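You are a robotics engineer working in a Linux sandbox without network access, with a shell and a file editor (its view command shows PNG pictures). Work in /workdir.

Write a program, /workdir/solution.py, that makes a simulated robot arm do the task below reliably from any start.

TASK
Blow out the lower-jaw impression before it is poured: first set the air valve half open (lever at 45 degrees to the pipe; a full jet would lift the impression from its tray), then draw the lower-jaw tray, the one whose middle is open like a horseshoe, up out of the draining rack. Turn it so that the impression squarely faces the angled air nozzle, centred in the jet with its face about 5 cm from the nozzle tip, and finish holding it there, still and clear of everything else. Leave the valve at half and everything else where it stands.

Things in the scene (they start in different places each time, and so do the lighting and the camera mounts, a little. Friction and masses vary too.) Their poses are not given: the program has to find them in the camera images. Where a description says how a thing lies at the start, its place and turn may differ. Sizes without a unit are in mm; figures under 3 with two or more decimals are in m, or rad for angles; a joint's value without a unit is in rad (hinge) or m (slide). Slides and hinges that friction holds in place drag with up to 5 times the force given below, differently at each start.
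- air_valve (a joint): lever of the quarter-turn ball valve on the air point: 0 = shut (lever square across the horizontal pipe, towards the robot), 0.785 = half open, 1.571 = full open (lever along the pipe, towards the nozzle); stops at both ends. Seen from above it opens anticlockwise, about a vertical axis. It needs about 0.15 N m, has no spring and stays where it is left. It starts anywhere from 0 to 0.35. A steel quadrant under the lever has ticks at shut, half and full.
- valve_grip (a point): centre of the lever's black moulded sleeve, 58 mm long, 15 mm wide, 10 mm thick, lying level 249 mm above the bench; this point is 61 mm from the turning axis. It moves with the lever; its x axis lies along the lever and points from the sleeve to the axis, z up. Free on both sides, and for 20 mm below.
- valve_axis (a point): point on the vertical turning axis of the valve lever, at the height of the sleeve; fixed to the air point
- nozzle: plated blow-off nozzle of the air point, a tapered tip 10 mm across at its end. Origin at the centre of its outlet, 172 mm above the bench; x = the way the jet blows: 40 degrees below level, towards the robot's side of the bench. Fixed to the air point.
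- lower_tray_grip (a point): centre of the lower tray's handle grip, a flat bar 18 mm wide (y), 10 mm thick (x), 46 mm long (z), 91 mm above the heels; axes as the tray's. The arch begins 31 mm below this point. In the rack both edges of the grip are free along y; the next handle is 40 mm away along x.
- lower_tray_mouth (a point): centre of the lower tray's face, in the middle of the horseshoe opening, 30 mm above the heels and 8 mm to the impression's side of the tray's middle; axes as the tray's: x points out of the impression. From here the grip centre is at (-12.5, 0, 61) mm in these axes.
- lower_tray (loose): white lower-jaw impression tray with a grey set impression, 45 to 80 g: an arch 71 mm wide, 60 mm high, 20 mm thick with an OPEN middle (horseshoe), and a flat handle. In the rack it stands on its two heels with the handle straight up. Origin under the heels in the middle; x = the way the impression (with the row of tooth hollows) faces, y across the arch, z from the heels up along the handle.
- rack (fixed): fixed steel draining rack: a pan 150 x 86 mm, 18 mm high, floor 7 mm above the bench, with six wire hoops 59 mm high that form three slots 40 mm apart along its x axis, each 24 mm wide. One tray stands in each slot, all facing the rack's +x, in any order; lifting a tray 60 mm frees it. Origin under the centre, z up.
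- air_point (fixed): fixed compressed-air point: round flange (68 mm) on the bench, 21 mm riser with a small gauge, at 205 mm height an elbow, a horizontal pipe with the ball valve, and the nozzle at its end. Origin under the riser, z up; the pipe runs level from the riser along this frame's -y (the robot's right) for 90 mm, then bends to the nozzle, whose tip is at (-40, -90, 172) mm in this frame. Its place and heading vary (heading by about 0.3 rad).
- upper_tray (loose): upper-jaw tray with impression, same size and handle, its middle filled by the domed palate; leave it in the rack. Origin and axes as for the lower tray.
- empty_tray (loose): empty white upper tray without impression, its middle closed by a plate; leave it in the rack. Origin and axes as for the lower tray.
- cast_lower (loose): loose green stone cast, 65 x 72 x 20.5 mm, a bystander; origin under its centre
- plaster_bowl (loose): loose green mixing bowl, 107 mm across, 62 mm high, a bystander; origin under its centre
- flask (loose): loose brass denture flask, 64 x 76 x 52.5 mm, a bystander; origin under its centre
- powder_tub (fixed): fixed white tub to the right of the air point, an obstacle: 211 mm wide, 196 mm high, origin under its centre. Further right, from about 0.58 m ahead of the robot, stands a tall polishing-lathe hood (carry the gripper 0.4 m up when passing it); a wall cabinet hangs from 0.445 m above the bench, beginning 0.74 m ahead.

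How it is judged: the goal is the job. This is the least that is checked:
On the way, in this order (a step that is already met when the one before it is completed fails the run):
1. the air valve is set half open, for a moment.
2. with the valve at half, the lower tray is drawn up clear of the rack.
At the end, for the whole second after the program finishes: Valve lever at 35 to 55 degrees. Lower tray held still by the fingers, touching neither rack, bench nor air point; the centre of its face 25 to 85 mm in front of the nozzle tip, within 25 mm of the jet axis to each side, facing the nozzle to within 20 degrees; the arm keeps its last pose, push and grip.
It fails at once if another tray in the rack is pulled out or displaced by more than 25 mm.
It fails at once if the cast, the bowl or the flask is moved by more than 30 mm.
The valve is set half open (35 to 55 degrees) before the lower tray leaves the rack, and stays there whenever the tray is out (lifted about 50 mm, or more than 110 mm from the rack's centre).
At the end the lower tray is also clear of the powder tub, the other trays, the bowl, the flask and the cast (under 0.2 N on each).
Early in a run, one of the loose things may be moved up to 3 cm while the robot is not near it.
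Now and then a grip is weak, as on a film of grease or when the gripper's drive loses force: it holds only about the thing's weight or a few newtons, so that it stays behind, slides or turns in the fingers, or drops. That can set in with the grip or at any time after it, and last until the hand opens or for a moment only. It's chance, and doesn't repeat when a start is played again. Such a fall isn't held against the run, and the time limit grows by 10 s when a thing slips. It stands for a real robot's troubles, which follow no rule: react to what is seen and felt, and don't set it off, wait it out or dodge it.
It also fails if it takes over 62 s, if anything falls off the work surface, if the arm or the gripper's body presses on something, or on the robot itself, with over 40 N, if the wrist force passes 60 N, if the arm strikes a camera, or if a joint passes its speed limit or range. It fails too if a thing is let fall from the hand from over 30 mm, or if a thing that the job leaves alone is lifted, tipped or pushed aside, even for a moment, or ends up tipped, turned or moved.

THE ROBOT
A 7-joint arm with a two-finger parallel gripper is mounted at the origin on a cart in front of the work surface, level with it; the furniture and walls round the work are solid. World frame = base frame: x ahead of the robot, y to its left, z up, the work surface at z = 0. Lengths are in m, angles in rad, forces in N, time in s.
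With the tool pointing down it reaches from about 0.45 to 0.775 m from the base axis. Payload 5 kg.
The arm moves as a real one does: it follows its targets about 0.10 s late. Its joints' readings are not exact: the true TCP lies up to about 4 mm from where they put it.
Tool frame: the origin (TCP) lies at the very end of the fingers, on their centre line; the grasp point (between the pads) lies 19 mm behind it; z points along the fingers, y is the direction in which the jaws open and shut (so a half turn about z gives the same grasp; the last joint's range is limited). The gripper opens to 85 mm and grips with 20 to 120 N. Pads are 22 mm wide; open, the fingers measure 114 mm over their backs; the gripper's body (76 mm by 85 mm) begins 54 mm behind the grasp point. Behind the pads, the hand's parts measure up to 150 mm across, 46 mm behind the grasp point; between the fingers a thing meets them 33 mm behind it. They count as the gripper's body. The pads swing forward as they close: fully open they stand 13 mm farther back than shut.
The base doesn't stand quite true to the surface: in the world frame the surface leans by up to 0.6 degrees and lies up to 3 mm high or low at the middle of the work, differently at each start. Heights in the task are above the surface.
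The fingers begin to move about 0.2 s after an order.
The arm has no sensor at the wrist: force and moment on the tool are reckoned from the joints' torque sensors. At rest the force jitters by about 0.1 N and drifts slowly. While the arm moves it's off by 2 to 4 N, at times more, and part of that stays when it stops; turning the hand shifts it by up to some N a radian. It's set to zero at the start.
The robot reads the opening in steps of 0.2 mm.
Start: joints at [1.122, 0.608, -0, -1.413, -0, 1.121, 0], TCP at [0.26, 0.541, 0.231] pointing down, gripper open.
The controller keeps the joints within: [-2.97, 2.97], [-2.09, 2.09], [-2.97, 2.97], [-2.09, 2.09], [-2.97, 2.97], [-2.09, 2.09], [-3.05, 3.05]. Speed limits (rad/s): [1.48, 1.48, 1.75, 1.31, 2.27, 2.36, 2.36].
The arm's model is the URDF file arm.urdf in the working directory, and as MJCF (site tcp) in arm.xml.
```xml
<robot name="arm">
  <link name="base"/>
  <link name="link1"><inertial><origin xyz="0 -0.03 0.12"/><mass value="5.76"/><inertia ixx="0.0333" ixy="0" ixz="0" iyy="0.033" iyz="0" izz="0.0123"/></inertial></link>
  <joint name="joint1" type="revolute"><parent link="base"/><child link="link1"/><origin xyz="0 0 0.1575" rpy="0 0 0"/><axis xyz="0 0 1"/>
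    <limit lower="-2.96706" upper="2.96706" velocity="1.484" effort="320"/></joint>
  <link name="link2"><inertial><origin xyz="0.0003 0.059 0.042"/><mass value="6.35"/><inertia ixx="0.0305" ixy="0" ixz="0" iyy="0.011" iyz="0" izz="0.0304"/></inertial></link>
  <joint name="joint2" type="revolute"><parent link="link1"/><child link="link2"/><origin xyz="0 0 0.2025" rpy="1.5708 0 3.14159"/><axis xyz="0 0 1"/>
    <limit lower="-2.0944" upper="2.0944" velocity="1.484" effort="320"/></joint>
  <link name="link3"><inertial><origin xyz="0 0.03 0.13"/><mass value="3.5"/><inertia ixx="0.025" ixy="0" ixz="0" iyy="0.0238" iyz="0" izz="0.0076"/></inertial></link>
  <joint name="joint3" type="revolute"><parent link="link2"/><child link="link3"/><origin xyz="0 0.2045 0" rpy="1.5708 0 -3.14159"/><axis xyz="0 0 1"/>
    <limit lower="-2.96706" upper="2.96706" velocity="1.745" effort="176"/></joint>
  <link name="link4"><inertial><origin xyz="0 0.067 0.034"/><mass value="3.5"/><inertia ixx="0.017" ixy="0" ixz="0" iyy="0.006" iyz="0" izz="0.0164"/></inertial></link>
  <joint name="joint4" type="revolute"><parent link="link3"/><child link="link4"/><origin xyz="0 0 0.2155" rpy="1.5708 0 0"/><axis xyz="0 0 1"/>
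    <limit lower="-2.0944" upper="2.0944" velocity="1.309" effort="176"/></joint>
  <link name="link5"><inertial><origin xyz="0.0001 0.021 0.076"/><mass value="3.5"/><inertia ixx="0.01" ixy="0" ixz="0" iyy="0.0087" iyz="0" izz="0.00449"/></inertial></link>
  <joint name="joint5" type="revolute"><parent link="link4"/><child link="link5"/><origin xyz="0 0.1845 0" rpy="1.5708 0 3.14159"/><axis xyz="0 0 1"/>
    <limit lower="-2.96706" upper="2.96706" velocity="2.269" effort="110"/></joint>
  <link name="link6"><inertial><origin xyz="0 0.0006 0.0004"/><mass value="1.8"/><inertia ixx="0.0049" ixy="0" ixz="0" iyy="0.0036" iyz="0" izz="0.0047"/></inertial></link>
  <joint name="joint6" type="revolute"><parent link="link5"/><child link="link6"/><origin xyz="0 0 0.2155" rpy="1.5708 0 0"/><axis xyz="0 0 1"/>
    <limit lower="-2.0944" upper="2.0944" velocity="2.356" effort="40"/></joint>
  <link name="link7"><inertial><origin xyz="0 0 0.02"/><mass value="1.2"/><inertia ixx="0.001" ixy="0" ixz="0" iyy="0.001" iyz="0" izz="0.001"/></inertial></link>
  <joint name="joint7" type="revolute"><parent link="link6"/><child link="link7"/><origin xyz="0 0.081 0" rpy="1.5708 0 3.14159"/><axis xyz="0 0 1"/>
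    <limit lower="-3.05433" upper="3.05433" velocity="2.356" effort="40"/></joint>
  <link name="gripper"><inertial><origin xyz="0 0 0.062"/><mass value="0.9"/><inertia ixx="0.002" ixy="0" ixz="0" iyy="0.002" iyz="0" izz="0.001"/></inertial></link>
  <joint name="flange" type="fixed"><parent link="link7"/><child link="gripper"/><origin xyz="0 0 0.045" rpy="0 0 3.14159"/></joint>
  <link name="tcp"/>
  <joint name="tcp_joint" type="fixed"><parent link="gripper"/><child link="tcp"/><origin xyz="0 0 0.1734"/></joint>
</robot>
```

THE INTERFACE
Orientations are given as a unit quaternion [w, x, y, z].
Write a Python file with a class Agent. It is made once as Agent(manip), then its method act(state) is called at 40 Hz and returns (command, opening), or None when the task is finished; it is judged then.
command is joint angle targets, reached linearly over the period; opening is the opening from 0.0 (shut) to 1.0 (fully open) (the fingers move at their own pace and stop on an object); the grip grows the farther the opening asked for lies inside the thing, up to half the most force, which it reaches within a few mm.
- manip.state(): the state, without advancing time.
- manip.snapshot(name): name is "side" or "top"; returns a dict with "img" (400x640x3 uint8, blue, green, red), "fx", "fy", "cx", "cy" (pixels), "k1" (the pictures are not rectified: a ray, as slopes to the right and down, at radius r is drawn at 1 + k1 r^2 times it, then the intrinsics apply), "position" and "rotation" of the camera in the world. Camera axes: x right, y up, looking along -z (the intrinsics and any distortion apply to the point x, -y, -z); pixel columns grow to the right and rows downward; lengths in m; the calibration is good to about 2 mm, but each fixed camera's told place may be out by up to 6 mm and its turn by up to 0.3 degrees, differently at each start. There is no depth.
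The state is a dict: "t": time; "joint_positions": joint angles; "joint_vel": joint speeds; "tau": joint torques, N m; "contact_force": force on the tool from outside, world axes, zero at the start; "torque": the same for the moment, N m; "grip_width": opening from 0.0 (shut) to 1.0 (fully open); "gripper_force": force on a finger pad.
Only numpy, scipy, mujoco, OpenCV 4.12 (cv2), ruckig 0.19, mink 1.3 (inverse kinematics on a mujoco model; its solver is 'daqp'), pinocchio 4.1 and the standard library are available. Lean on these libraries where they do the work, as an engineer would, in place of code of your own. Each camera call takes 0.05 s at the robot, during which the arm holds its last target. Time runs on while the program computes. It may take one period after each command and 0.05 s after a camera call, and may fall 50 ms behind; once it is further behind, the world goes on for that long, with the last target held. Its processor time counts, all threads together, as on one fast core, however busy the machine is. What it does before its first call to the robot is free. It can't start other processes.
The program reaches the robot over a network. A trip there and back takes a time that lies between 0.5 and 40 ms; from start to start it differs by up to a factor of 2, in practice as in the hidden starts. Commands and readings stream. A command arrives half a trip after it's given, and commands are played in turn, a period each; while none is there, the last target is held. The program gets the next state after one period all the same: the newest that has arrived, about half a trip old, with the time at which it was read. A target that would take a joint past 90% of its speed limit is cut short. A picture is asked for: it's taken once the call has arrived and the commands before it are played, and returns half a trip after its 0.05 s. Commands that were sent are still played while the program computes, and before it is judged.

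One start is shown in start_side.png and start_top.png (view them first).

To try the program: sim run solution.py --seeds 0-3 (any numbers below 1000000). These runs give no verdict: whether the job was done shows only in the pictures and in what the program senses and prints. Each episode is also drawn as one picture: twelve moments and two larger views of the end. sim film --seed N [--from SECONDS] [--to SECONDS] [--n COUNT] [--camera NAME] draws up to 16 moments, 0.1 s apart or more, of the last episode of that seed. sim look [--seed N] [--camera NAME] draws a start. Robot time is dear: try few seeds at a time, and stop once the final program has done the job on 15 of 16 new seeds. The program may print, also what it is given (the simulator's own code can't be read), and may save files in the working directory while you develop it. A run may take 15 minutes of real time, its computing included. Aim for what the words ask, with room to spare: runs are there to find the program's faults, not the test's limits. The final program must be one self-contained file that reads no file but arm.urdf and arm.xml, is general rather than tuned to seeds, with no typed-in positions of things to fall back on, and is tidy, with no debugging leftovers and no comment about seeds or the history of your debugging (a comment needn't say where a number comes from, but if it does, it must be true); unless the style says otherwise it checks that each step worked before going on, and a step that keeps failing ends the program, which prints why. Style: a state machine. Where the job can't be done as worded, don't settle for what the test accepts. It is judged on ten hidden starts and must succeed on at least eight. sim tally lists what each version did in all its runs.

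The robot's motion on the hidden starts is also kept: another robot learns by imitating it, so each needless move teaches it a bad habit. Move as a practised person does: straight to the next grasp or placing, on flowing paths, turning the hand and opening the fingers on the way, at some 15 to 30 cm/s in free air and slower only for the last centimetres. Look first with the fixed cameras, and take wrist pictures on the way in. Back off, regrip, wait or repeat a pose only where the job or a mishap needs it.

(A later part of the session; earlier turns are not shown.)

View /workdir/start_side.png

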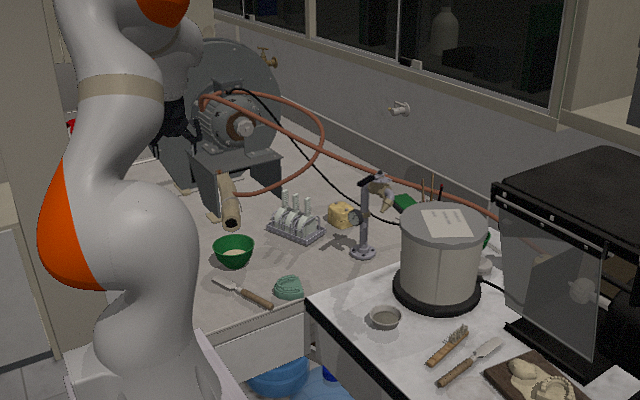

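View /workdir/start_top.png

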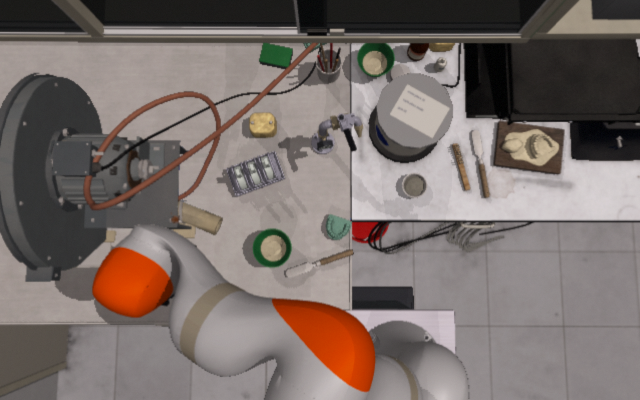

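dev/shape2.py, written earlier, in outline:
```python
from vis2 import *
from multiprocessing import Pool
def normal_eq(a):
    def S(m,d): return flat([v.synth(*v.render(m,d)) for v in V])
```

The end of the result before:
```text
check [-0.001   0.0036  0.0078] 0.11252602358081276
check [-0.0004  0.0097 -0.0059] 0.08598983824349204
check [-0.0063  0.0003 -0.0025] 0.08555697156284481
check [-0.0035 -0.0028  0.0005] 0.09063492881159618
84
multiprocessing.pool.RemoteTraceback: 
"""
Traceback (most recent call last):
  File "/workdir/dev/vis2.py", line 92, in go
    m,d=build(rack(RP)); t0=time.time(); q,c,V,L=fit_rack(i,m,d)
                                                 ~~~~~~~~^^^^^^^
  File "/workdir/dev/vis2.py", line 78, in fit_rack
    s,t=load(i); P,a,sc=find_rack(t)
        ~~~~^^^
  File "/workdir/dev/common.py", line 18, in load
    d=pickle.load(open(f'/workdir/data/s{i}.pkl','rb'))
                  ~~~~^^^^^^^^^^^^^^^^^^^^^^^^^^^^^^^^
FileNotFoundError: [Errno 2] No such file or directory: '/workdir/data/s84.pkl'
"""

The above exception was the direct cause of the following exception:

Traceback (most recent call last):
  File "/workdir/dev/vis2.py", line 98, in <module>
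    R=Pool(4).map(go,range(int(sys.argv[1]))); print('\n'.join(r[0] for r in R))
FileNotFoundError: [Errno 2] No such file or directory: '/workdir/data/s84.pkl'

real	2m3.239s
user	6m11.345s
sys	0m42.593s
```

```bash
cd /workdir/dev; export OMP_NUM_THREADS=1; sleep 10; python lookpose.py >/dev/null; time python vis2.py 85 | cut -c1-170
```

```text
0  [0.523 0.376 1.711] [-0.3 -1.2  4.8 -0.1  1.3 -4.7 -0.1  1.   0.1] 8.2 [[-1.26, 0.52], [0.43, -1.27]] [[0.23, 0.0], [0.27, -0.17]] 6.43
1  [0.516 0.409 2.12 ] [-0.4  0.8  2.9 -0.4 -0.2  2.3 -0.3 -1.2  1.4] 6.7 [[2.2, 2.06], [-1.88, 1.4]] [[1.23, -0.1], [-0.23, 0.0]] 5.28
2  [0.507 0.38  1.74 ] [ 0.   0.4 -2.8  0.1  0.4 -2.9 -0.4  0.   0. ] 9.7 [[-0.99, -1.27], [1.03, -0.59]] [[0.6, -0.13], [0.53, -0.17]] 4.55
3  [0.494 0.364 1.962] [ 0.3  0.8 -1.5 -0.6  0.2  4.5  0.1 -0.7  2.8] 10.3 [[0.26, 1.21], [-0.67, -0.03]] [[0.07, 0.0], [0.0, 0.17]] 4.35
4  [0.533 0.386 1.732] [-0.4  0.2 -0.1 -0.2 -0.7  1.3  0.3 -0.1  0. ] 9.3 [[0.48, 0.15], [-0.29, 0.39]] [[0.1, -0.03], [-0.53, 1.17]] 3.29
5  [0.529 0.4   1.83 ] [ 0.2  1.   5.4 -0.5 -1.   2.2 -0.1  1.1 -0.8] 11.2 [[-0.69, -0.95], [0.72, -0.4]] [[0.1, 0.1], [-0.17, 0.13]] 2.73
6  [0.521 0.378 1.864] [-0.8  1.   3.4  0.5  0.2 -0.4 -0.2 -0.7  3.3] 6.4 [[0.23, -1.98], [0.73, 0.74]] [[0.0, -0.23], [-0.07, -0.17]] 5.34
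7  [0.52  0.407 1.804] [-0.5  0.   3.7 -0.1  1.4 -1.6  0.7  0.4 -3.5] 10.0 [[-1.35, -0.35], [0.75, -1.12]] [[0.0, 0.0], [0.1, 0.1]] 4.92
8  [0.507 0.405 2.056] [-0.5 -0.4  6.   0.8 -0.1 -0.2 -0.9  0.1  1.5] 9.1 [[0.87, 1.64], [-1.11, 0.35]] [[0.13, 0.0], [0.0, 0.0]] 4.65
9  [0.534 0.378 2.046] [-0.7  0.5  5.4  0.7  0.5  0.5 -0.2 -0.6  3.8] 8.9 [[-2.57, 1.49], [0.63, -2.69]] [[-0.07, -0.33], [-0.13, -0.27]] 4.39
10  [0.537 0.375 1.766] [-0.2  0.1  1.2 -0.5 -1.2  2.1 -0.3  0.4 -1.4] 5.1 [[-0.82, -1.18], [0.93, -0.5]] [[-0.17, 0.17], [0.07, 0.0]] 4.19
11  [0.491 0.384 1.717] [ 0.1 -0.6 -0.  -0.7  0.6 -0.4  0.1  0.   1.8] 6.6 [[0.88, -1.27], [0.12, 1.1]] [[0.6, -0.8], [0.57, -0.87]] 2.76
12  [0.5   0.413 1.786] [-0.9 -0.3  2.4 -0.7 -0.1  1.7 -0.2  1.4 -3.6] 10.7 [[-1.3, 0.9], [0.25, -1.4]] [[-0.07, 0.0], [0.0, -0.03]] 6.08
13  [0.534 0.405 1.822] [-0.6 -0.4  1.5 -0.5  0.7 -1.7  0.7  0.7 -2. ] 8.6 [[-0.2, 0.51], [-0.11, -0.32]] [[-0.03, 0.0], [0.0, -0.3]] 4.01
14  [0.532 0.382 2.087] [-0.2  0.7 -0.9 -0.3  0.1  3.7 -0.5  0.4  2.6] 7.2 [[0.26, -0.18], [-0.04, 0.28]] [[0.0, 0.0], [0.03, 0.33]] 5.37
15  [0.525 0.404 1.719] [-0.1  1.3  1.1 -0.4 -1.   2.1 -0.3  1.6 -2.9] 8.8 [[0.17, -0.01], [-0.08, 0.15]] [[-0.2, 0.1], [0.03, 0.0]] 4.74
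16  [0.519 0.385 1.858] [-0.4  1.   3.9  0.  -1.   6.4 -0.7  1.   3.8] 9.7 [[0.19, 0.4], [-0.27, 0.07]] [[-0.17, -0.03], [0.1, -0.13]] 3.58
17  [0.534 0.372 1.858] [-0.2  0.9  1.9 -0.2 -0.2  1.6  0.2 -0.6  0.5] 6.0 [[-0.01, 0.57], [-0.24, -0.15]] [[-0.03, -0.17], [0.03, -0.03]] 2.73
18  [0.51 0.4  1.73] [ 0.1  1.2  0.6 -0.1  0.5  1.  -1.1 -0.9  3.2] 10.1 [[0.09, -0.1], [-0.01, 0.11]] [[0.13, 0.2], [0.13, 0.0]] 5.21
19  [0.511 0.409 1.729] [ 0.  -0.1 -0.4 -0.2 -0.1  0.8 -0.3  0.4  0.2] 6.7 [[-0.06, 0.09], [-0.01, -0.08]] [[-0.1, 0.17], [0.1, -0.03]] 5.05
20  [0.507 0.388 1.93 ] [-1.  -0.9  1.2 -1.  -0.9  1.8 -0.5  0.2 -1.4] 9.5 [[-0.07, 0.43], [-0.15, -0.18]] [[-0.77, 0.7], [0.73, 1.0]] 4.56
21  [0.531 0.394 1.744] [ 0.5 -0.8 -1.1  0.2  1.5 -0.6  0.7  0.7 -2.2] 10.7 [[-0.3, 0.38], [0.0, -0.38]] [[-0.3, -0.03], [-0.37, 0.2]] 4.29
22  [0.511 0.374 1.995] [-0.4 -0.9  5.3  0.1  1.3 -4.5 -0.7 -0.   0.8] 8.4 [[-0.26, 0.77], [-0.2, -0.44]] [[0.2, 0.0], [0.0, 0.13]] 4.32
23  [0.526 0.397 1.749] [-1.  -0.2  4.4  0.1  1.2  0.3  0.2 -0.6  3. ] 8.9 [[0.01, 0.44], [-0.19, -0.05]] [[0.93, -0.67], [1.03, -0.57]] 2.89
24  [0.505 0.382 1.937] [ 0.9 -0.7 -0.4  0.6 -0.  -1.6  0.8 -0.2 -0.5] 15.2 [[0.6, 0.36], [-0.45, 0.45]] [[-0.07, 0.33], [0.0, 0.1]] 3.46
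25  [0.5   0.365 1.88 ] [ 0.2  0.7 -0.9 -0.5 -0.3 -0.9 -0.6 -0.3  6.9] 10.8 [[0.04, 0.64], [-0.29, -0.16]] [[-0.2, -1.2], [0.23, -1.23]] 2.97
26  [0.515 0.375 2.018] [ 0.4  0.5  1.3  0.   0.5 -0.3 -0.4 -0.4  4.6] 8.3 [[-0.07, 0.02], [0.02, -0.07]] [[-1.17, -0.4], [0.17, 0.13]] 4.96
27  [0.526 0.379 1.847] [ 0.5  1.3 -1.   0.7  0.6 -1.4 -0.1  1.1 -2.2] 8.0 [[0.05, 0.4], [-0.2, -0.06]] [[-0.3, -0.03], [0.03, 0.2]] 5.12
28  [0.529 0.406 1.735] [ 0.9 -0.2  1.6 -0.1 -0.1  2.9  0.3  0.7 -1. ] 15.5 [[0.67, 0.51], [-0.54, 0.49]] [[0.1, 0.4], [-0.2, 0.0]] 3.27
29  [0.495 0.39  1.809] [ 0.3  1.2 -1.2 -1.  -1.2  4.4 -1.1 -0.1  3.1] 7.9 [[-0.14, 0.34], [-0.09, -0.22]] [[0.0, 0.0], [-0.07, 0.2]] 3.19
30  [0.502 0.385 1.973] [ 0.4 -0.4  5.5  0.3  0.7  0.1 -0.4 -0.3 -2.5] 9.4 [[0.21, 0.6], [-0.35, 0.0]] [[-0.6, 0.17], [0.5, 0.7]] 3.08
31  [0.532 0.366 1.915] [ 1.  -1.6  2.9  0.2 -1.5  1.9  0.2 -1.5  6.3] 22.7 [[0.5, 1.92], [-1.07, -0.01]] [[1.17, 0.33], [-0.17, 0.03]] 3.03
32  [0.541 0.386 2.04 ] [-0.5  1.3 -1.8  0.3  0.4  4.   0.6 -0.7  1.9] 8.6 [[0.09, 0.38], [-0.2, -0.04]] [[0.2, 1.23], [-0.03, 0.0]] 5.43
33  [0.514 0.391 1.814] [-0.6 -0.5  0.6  0.1 -0.4  0.2 -0.4  0.2 -1.5] 8.3 [[-0.19, 0.26], [-0.04, -0.24]] [[-0.6, 0.17], [0.17, -0.53]] 3.69
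34  [0.492 0.408 2.001] [-0.1 -0.7  4.2 -0.2  1.  -0.5 -0.1  0.9 -0.7] 7.9 [[-0.3, 0.07], [0.09, -0.3]] [[0.07, 0.0], [-0.23, 0.0]] 4.92
35  [0.509 0.388 2.127] [ 0.3 -0.2 -0.4 -1.3 -1.2 12.2  0.3  1.3 -4.2] 8.4 [[-0.06, 0.24], [-0.08, -0.11]] [[0.27, 0.0], [-0.67, -1.07]] 4.48
36  [0.499 0.383 1.877] [-0.1  1.   2.   0.   0.1  1.3 -0.5 -0.8  2.2] 7.3 [[0.25, 0.41], [-0.3, 0.13]] [[-0.07, -0.17], [0.2, 0.0]] 3.07
37  [0.528 0.399 2.015] [-0.4 -0.8  4.9 -0.6  0.2  0.8 -0.7 -0.6  1.6] 7.4 [[-0.03, 0.77], [-0.31, -0.22]] [[0.17, -0.13], [0.27, -0.23]] 3.21
38  [0.515 0.376 1.984] [ 0.2  1.   7.1  0.  -0.8  5.6 -0.8  0.6  7.9] 10.2 [[-0.16, 0.27], [-0.04, -0.22]] [[0.27, -0.13], [0.37, -0.3]] 5.02
39  [0.516 0.391 1.836] [-1.2 -0.9  7.2 -0.2  1.  -2.2  0.3  0.7 -3.6] 8.3 [[-0.22, 0.08], [0.06, -0.21]] [[-1.07, -0.73], [0.17, 0.17]] 3.93
40  [0.526 0.398 1.726] [-0.5 -1.5  7.   0.1  1.7 -4.4 -0.4  0.8 -1.9] 10.5 [[-0.0, -0.07], [0.02, 0.01]] [[0.2, 0.0], [0.27, 0.27]] 4.51
41  [0.538 0.402 2.072] [-0.3  0.2  3.   0.6 -0.3  0.5 -0.4  0.5  0.5] 7.7 [[0.05, 0.31], [-0.16, -0.04]] [[0.0, -0.03], [0.2, 1.27]] 4.20
42  [0.528 0.384 2.011] [ 0.1  0.4  0.2  0.2  0.8 -0.3 -0.1 -0.4  4.1] 8.6 [[-0.13, 0.04], [0.06, -0.12]] [[-0.13, -0.33], [-0.8, -0.4]] 2.94
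43  [0.525 0.368 2.079] [-0.8 -0.5  1.7 -0.1 -0.7  2.1 -0.1 -0.1  3.8] 8.0 [[-0.1, 0.74], [-0.26, -0.28]] [[0.0, 0.0], [-0.13, 1.27]] 3.08
44  [0.497 0.377 2.135] [ 0.6  0.6 -1.6 -0.9  0.5  2.1  0.  -0.3  1.9] 5.6 [[-0.39, 0.33], [0.05, -0.42]] [[-0.57, -0.43], [1.07, -0.5]] 5.00
45  [0.519 0.39  2.068] [ 0.2 -0.2  1.3 -0.1  0.3 -0.3 -0.4 -0.1  0.9] 5.5 [[-0.05, 0.05], [0.0, -0.06]] [[0.23, -1.1], [0.2, -1.2]] 5.28
46  [0.536 0.369 1.981] [-0.4 -0.3  2.1  0.1 -0.4  3.2  0.2  1.5 -0. ] 7.9 [[0.26, 0.43], [-0.31, 0.13]] [[0.0, 0.0], [-0.07, 0.3]] 3.64
47  [0.528 0.4   1.74 ] [-0.2  1.1  0.1  0.2 -0.4  3.3 -0.5 -0.8  3.5] 8.6 [[-0.01, 0.08], [-0.04, -0.03]] [[0.1, 0.0], [-0.03, 0.1]] 4.25
48  [0.646 0.23  1.573] [ 0.2  0.9  1.   0.4 -0.6  0.9  1.8  0.1 -7.9] 24.7 [[-0.23, 6.18], [-2.82, -1.84]] [[-0.6, -1.03], [-0.4, -0.97]] 4.00
49  [0.51  0.395 1.971] [-0.4  1.   6.2  0.1 -0.5  4.7 -0.3 -0.4  2.2] 8.6 [[0.21, 0.45], [-0.29, 0.07]] [[-1.27, -0.2], [0.03, 0.2]] 3.89
50  [0.532 0.406 2.143] [-0.5 -0.9  4.5 -0.3  0.3  4.5  0.1 -0.8  3.1] 9.8 [[-0.13, 0.53], [-0.16, -0.28]] [[0.37, -0.17], [0.33, 1.17]] 4.65
51  [0.538 0.38  1.8  ] [-0.7  1.1  5.1 -0.2 -0.7  6.1 -0.3  0.3  0.8] 10.1 [[0.01, 0.5], [-0.22, -0.11]] [[0.2, 0.17], [-0.83, -0.63]] 4.18
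52  [0.53  0.381 1.705] [-0.7 -0.6  2.9  0.   0.7 -1.6  0.   0.7 -4.7] 11.6 [[4.53, 5.14], [-4.54, 2.84]] [[1.2, -0.07], [-1.23, 0.0]] 4.11
53  [0.491 0.399 2.122] [-0.   0.4  2.6 -0.6  0.3  1.9  0.6  0.4 -1.3] 6.5 [[-0.07, -0.18], [0.11, -0.01]] [[-0.17, -0.07], [-0.2, -0.23]] 4.54
54  [0.502 0.391 1.964] [-0.7 -0.8  8.2 -0.7 -0.2  5.1  0.6  1.  -3.4] 7.5 [[0.18, 0.59], [-0.34, 0.02]] [[0.0, -0.03], [0.27, -0.13]] 4.11
55  [0.532 0.408 1.804] [-0.5 -0.6  4.3  0.6  0.6 -1.5 -0.7  0.2 -0.2] 9.4 [[0.56, 0.52], [-0.48, 0.37]] [[-0.07, -0.03], [-0.03, -0.17]] 3.73
56  [0.529 0.366 2.03 ] [ 0.3 -0.6 -3.3 -0.2 -0.4  0.3 -0.  -0.1 -3.1] 6.7 [[-0.14, 0.25], [-0.04, -0.18]] [[1.13, -0.47], [-0.5, -0.4]] 4.59
57  [0.525 0.387 1.849] [ 0.6  1.5 -0.2 -0.5 -1.   5.3 -0.4  0.   0.2] 8.0 [[0.19, 0.26], [-0.21, 0.1]] [[0.17, 0.0], [0.0, 0.2]] 4.76
58  [0.509 0.41  1.798] [-0.2  0.3 -1.5 -0.5 -0.6 -0.2 -0.6  1.2 -3.5] 8.0 [[-0.26, 0.78], [-0.18, -0.46]] [[-0.2, 0.17], [0.03, 0.0]] 5.46
59  [0.521 0.407 1.872] [-0.2  0.1  1.3 -0.6 -1.2  7.7 -0.4  1.1 -1.8] 7.4 [[0.24, 0.62], [-0.38, 0.06]] [[0.17, 0.0], [0.27, 0.1]] 5.07
60  [ 0.343  0.216 -0.163] [ 0.7  0.3  1.2 -0.4 -0.4 -0.5 -0.2 -0.5 -0.3] 38.1 [[0.19, 4.58], [-2.71, -1.3]] [[0.03, -1.13], [0.17, -1.27]] 4.43
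61  [0.509 0.403 2.02 ] [ 0.7  0.2  4.2  0.2  1.2  4.3 -0.6 -0.6  3. ] 11.3 [[0.26, 0.46], [-0.32, 0.13]] [[0.17, 0.0], [-0.5, -1.17]] 4.00
62  [0.522 0.401 1.819] [-1.1 -0.4  4.6 -0.4  1.7  0.4 -0.4  0.1  1.7] 10.1 [[-0.23, 0.33], [-0.04, -0.28]] [[-0.73, -1.0], [0.23, 0.13]] 4.00
63  [0.52  0.414 1.934] [-0.6 -0.1  1.  -0.5 -0.8  0.6 -0.1  1.4 -2.6] 6.6 [[0.05, 0.41], [-0.2, -0.07]] [[-0.33, 0.0], [-0.57, -1.1]] 4.35
64  [0.54  0.391 1.842] [-0.4 -0.5  4.7 -0.2 -0.3  4.  -1.2 -0.5  5.4] 10.0 [[-0.29, 0.36], [-0.01, -0.35]] [[0.1, -0.17], [0.03, 0.0]] 5.26
65  [0.493 0.407 1.793] [-0.5  0.  -2.1 -0.7  0.6 -2.1  1.6 -0.7  0.3] 19.0 [[2.81, 2.83], [-2.46, 1.88]] [[1.23, 0.2], [-0.83, -0.87]] 5.09
66  [0.538 0.399 1.986] [-1.   0.4  7.5 -0.1  0.5  2.3 -0.   0.7 -0.7] 10.7 [[-0.31, 0.34], [-0.0, -0.36]] [[0.23, 0.1], [-0.77, -0.73]] 4.46
67  [0.512 0.37  1.831] [ 0.3  0.9 -0.8 -0.4 -0.4  2.8 -0.8  0.5 -0.8] 8.8 [[-0.47, 0.35], [0.09, -0.52]] [[0.37, -0.37], [-0.6, -0.6]] 4.26
68  [0.517 0.39  2.14 ] [-0.1  0.4  1.3 -0.6 -0.1 -0.4 -0.5 -0.6  1.5] 6.7 [[-0.43, 0.27], [0.13, -0.45]] [[-0.37, -0.67], [0.5, 1.17]] 5.42
69  [0.521 0.389 2.032] [ 0.9  1.  -1.6  0.1  0.9  0.5 -0.7  0.2  2.1] 7.8 [[-0.5, 0.06], [0.22, -0.48]] [[0.0, 0.0], [0.1, 0.17]] 4.48
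70  [0.51  0.402 2.138] [-0.8 -0.7  3.2 -0.  -0.   0.3 -0.1 -0.3 -0.7] 6.1 [[0.15, 0.41], [-0.24, 0.02]] [[1.2, -0.03], [0.7, -1.07]] 4.80
71  [0.503 0.389 1.983] [ 0.1  0.8 -0.4 -0.  -0.6  3.4  0.3 -0.4  0.7] 6.1 [[0.12, 0.04], [-0.08, 0.09]] [[-0.13, -0.03], [1.27, 0.23]] 4.70
72  [0.534 0.366 1.758] [-0.2 -0.4  0.4 -0.1 -0.7  0.7 -0.4  0.8 -1.2] 6.4 [[-0.08, 0.2], [-0.05, -0.13]] [[-0.17, 0.27], [0.03, 0.13]] 4.23
73  [0.513 0.377 2.139] [ 0.2  0.  -0.4 -0.6 -1.1  5.7  0.2 -0.1 -0.3] 12.2 [[-0.14, 2.95], [-1.19, -0.85]] [[0.0, -0.33], [0.37, 1.13]] 4.94
74  [0.533 0.387 1.999] [ 0.1  0.1 -0.8 -0.  -0.4 -1.4  0.4  0.2 -3.5] 8.8 [[0.26, 1.4], [-0.7, -0.15]] [[-0.4, 0.47], [1.1, 0.4]] 5.02
75  [0.501 0.372 2.011] [-1.1 -0.8  4.8  1.5  0.6 -2.1  1.  -1.1  2.8] 10.3 [[0.25, 0.8], [-0.46, 0.0]] [[-0.03, -0.17], [0.07, -0.23]] 5.54
76  [0.524 0.413 2.022] [-0.4 -0.8 -3.3 -0.5 -0.5 -0.9 -0.6 -0.2 -1.3] 10.3 [[-2.73, 3.65], [-0.22, -3.35]] [[-0.57, -1.07], [0.3, 1.13]] 5.36
77  [0.53  0.39  1.853] [-0.1 -0.8  1.4  0.1 -0.7 -0.1  0.2  0.2 -0.6] 9.1 [[-0.27, 1.06], [-0.33, -0.51]] [[-0.47, 0.4], [-0.57, 1.17]] 5.19
78  [0.513 0.41  2.073] [ 0.2  0.6  2.1 -0.2 -0.   6.6 -0.2  0.2 -0.1] 10.1 [[-0.23, 0.37], [-0.04, -0.3]] [[-0.03, 0.0], [0.17, -0.13]] 5.22
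79  [0.537 0.366 1.717] [-0.6 -0.7  2.8 -0.9 -0.8  3.5 -0.6  0.5 -0.3] 5.2 [[-0.04, -0.18], [0.09, 0.01]] [[0.0, 0.0], [0.1, 0.17]] 4.85
80  [0.528 0.366 1.967] [-0.7 -0.3  5.9 -0.6 -0.2  4.1 -0.3 -0.3  1.3] 11.0 [[0.22, -0.05], [-0.09, 0.21]] [[0.23, 0.0], [0.27, -0.17]] 6.17
81  [0.512 0.374 1.967] [-0.1  1.   1.1 -0.2 -0.1  6.3 -0.9 -1.3  5.1] 7.8 [[-0.01, -0.03], [0.01, -0.0]] [[0.23, -0.03], [-0.57, -1.17]] 5.64
82  [0.542 0.409 2.143] [ 0.2 -0.4  2.2 -0.1  1.2  1.3  0.3 -0.5  1.1] 7.2 [[0.02, 0.48], [-0.22, -0.1]] [[0.03, -0.23], [0.17, -0.33]] 5.29
83  [0.508 0.367 1.837] [ 0.1 -0.  -0.4 -0.5 -0.6  3.8 -0.4  0.4  0.4] 7.8 [[0.0, 0.54], [-0.24, -0.15]] [[0.13, -0.3], [0.27, -0.23]] 4.80
84  [0.529 0.409 2.107] [-0.  -0.4  0.7 -0.1  0.2  1.2 -0.4  0.6  0.1] 6.5 [[-0.13, 0.49], [-0.14, -0.23]] [[-0.37, 0.0], [-0.3, 0.2]] 4.95

real	1m52.403s
user	5m36.639s
sys	0m40.769s
```

```bash
cd /workdir/dev; export OMP_NUM_THREADS=1; cat > t9.py <<'E'
from shape2 import *
A=pickle.load(open('rack2.pkl','rb')); shadows()
ids=[0,1,2,4,5,6,8,9,10,17,19,44,45,53,56,68,70,71,72,79]
items,R=refine(rack,RP,'hx hy hz cr wr rz ry pz px py pb rr fz a0 a1 z0 zt wf wb rc hw ht hxo'.split(),[((list(zip(load(i),(.6,.6))),A[i][2]),*A[i][:2]) for i in ids],[.05,.05,.5]+[.0003,.0006,.005]*3,5,ss=3)
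pickle.dump(RP,open('rp3.pkl','wb'))
L=[R[i][5][0] for i in (0,1,3,4,5,8)]
cv2.imwrite('/tmp/a.png',tile(L,2))
L=[]
for i in (24,28,31,48,52,60,65,73,76,20):
    s,t=load(i)
    for c in(s,t):
        u,v=c.proj([.55,.33,.05]).astype(int); L.append(cv2.resize(np.clip(c.avg[v-60:v+60,u-75:u+75]*1.3,0,255).astype(np.uint8),None,fx=2.5,fy=2.5,interpolation=2))
cv2.imwrite('/tmp/b.png',tile(L[0:10:2]+L[1:10:2]+L[10::2]+L[11::2],5))
E
time python t9.py
```

View /tmp/a.png

View /tmp/b.png

```text
0 6.8786583
1 6.2070932
2 6.1063967
3 6.1158404
4 6.13208
{'hx': 14.13, 'hy': 37.09, 'hz': 59.55, 'cr': 13.16, 'wr': 1.97, 'rz': 38.69, 'ry': 37.4, 'pt': 1.0, 'pz': 19.29, 'px': 73.76, 'py': 41.36, 'pb': 2.04, 'rr': 1.44, 'fz': 9.06, 'a0': 26.75, 'a1': 25.39, 'z0': 23.62, 'zt': 53.46, 'wf': 8.25, 'wb': 9.4, 'rc': 4.73, 'ex': 2.0, 'hw': 7.9, 'nw': 6, 'ht': 115.11, 'hxo': 4.61}

real	12m44.282s
user	42m17.369s
sys	0m15.581s
```

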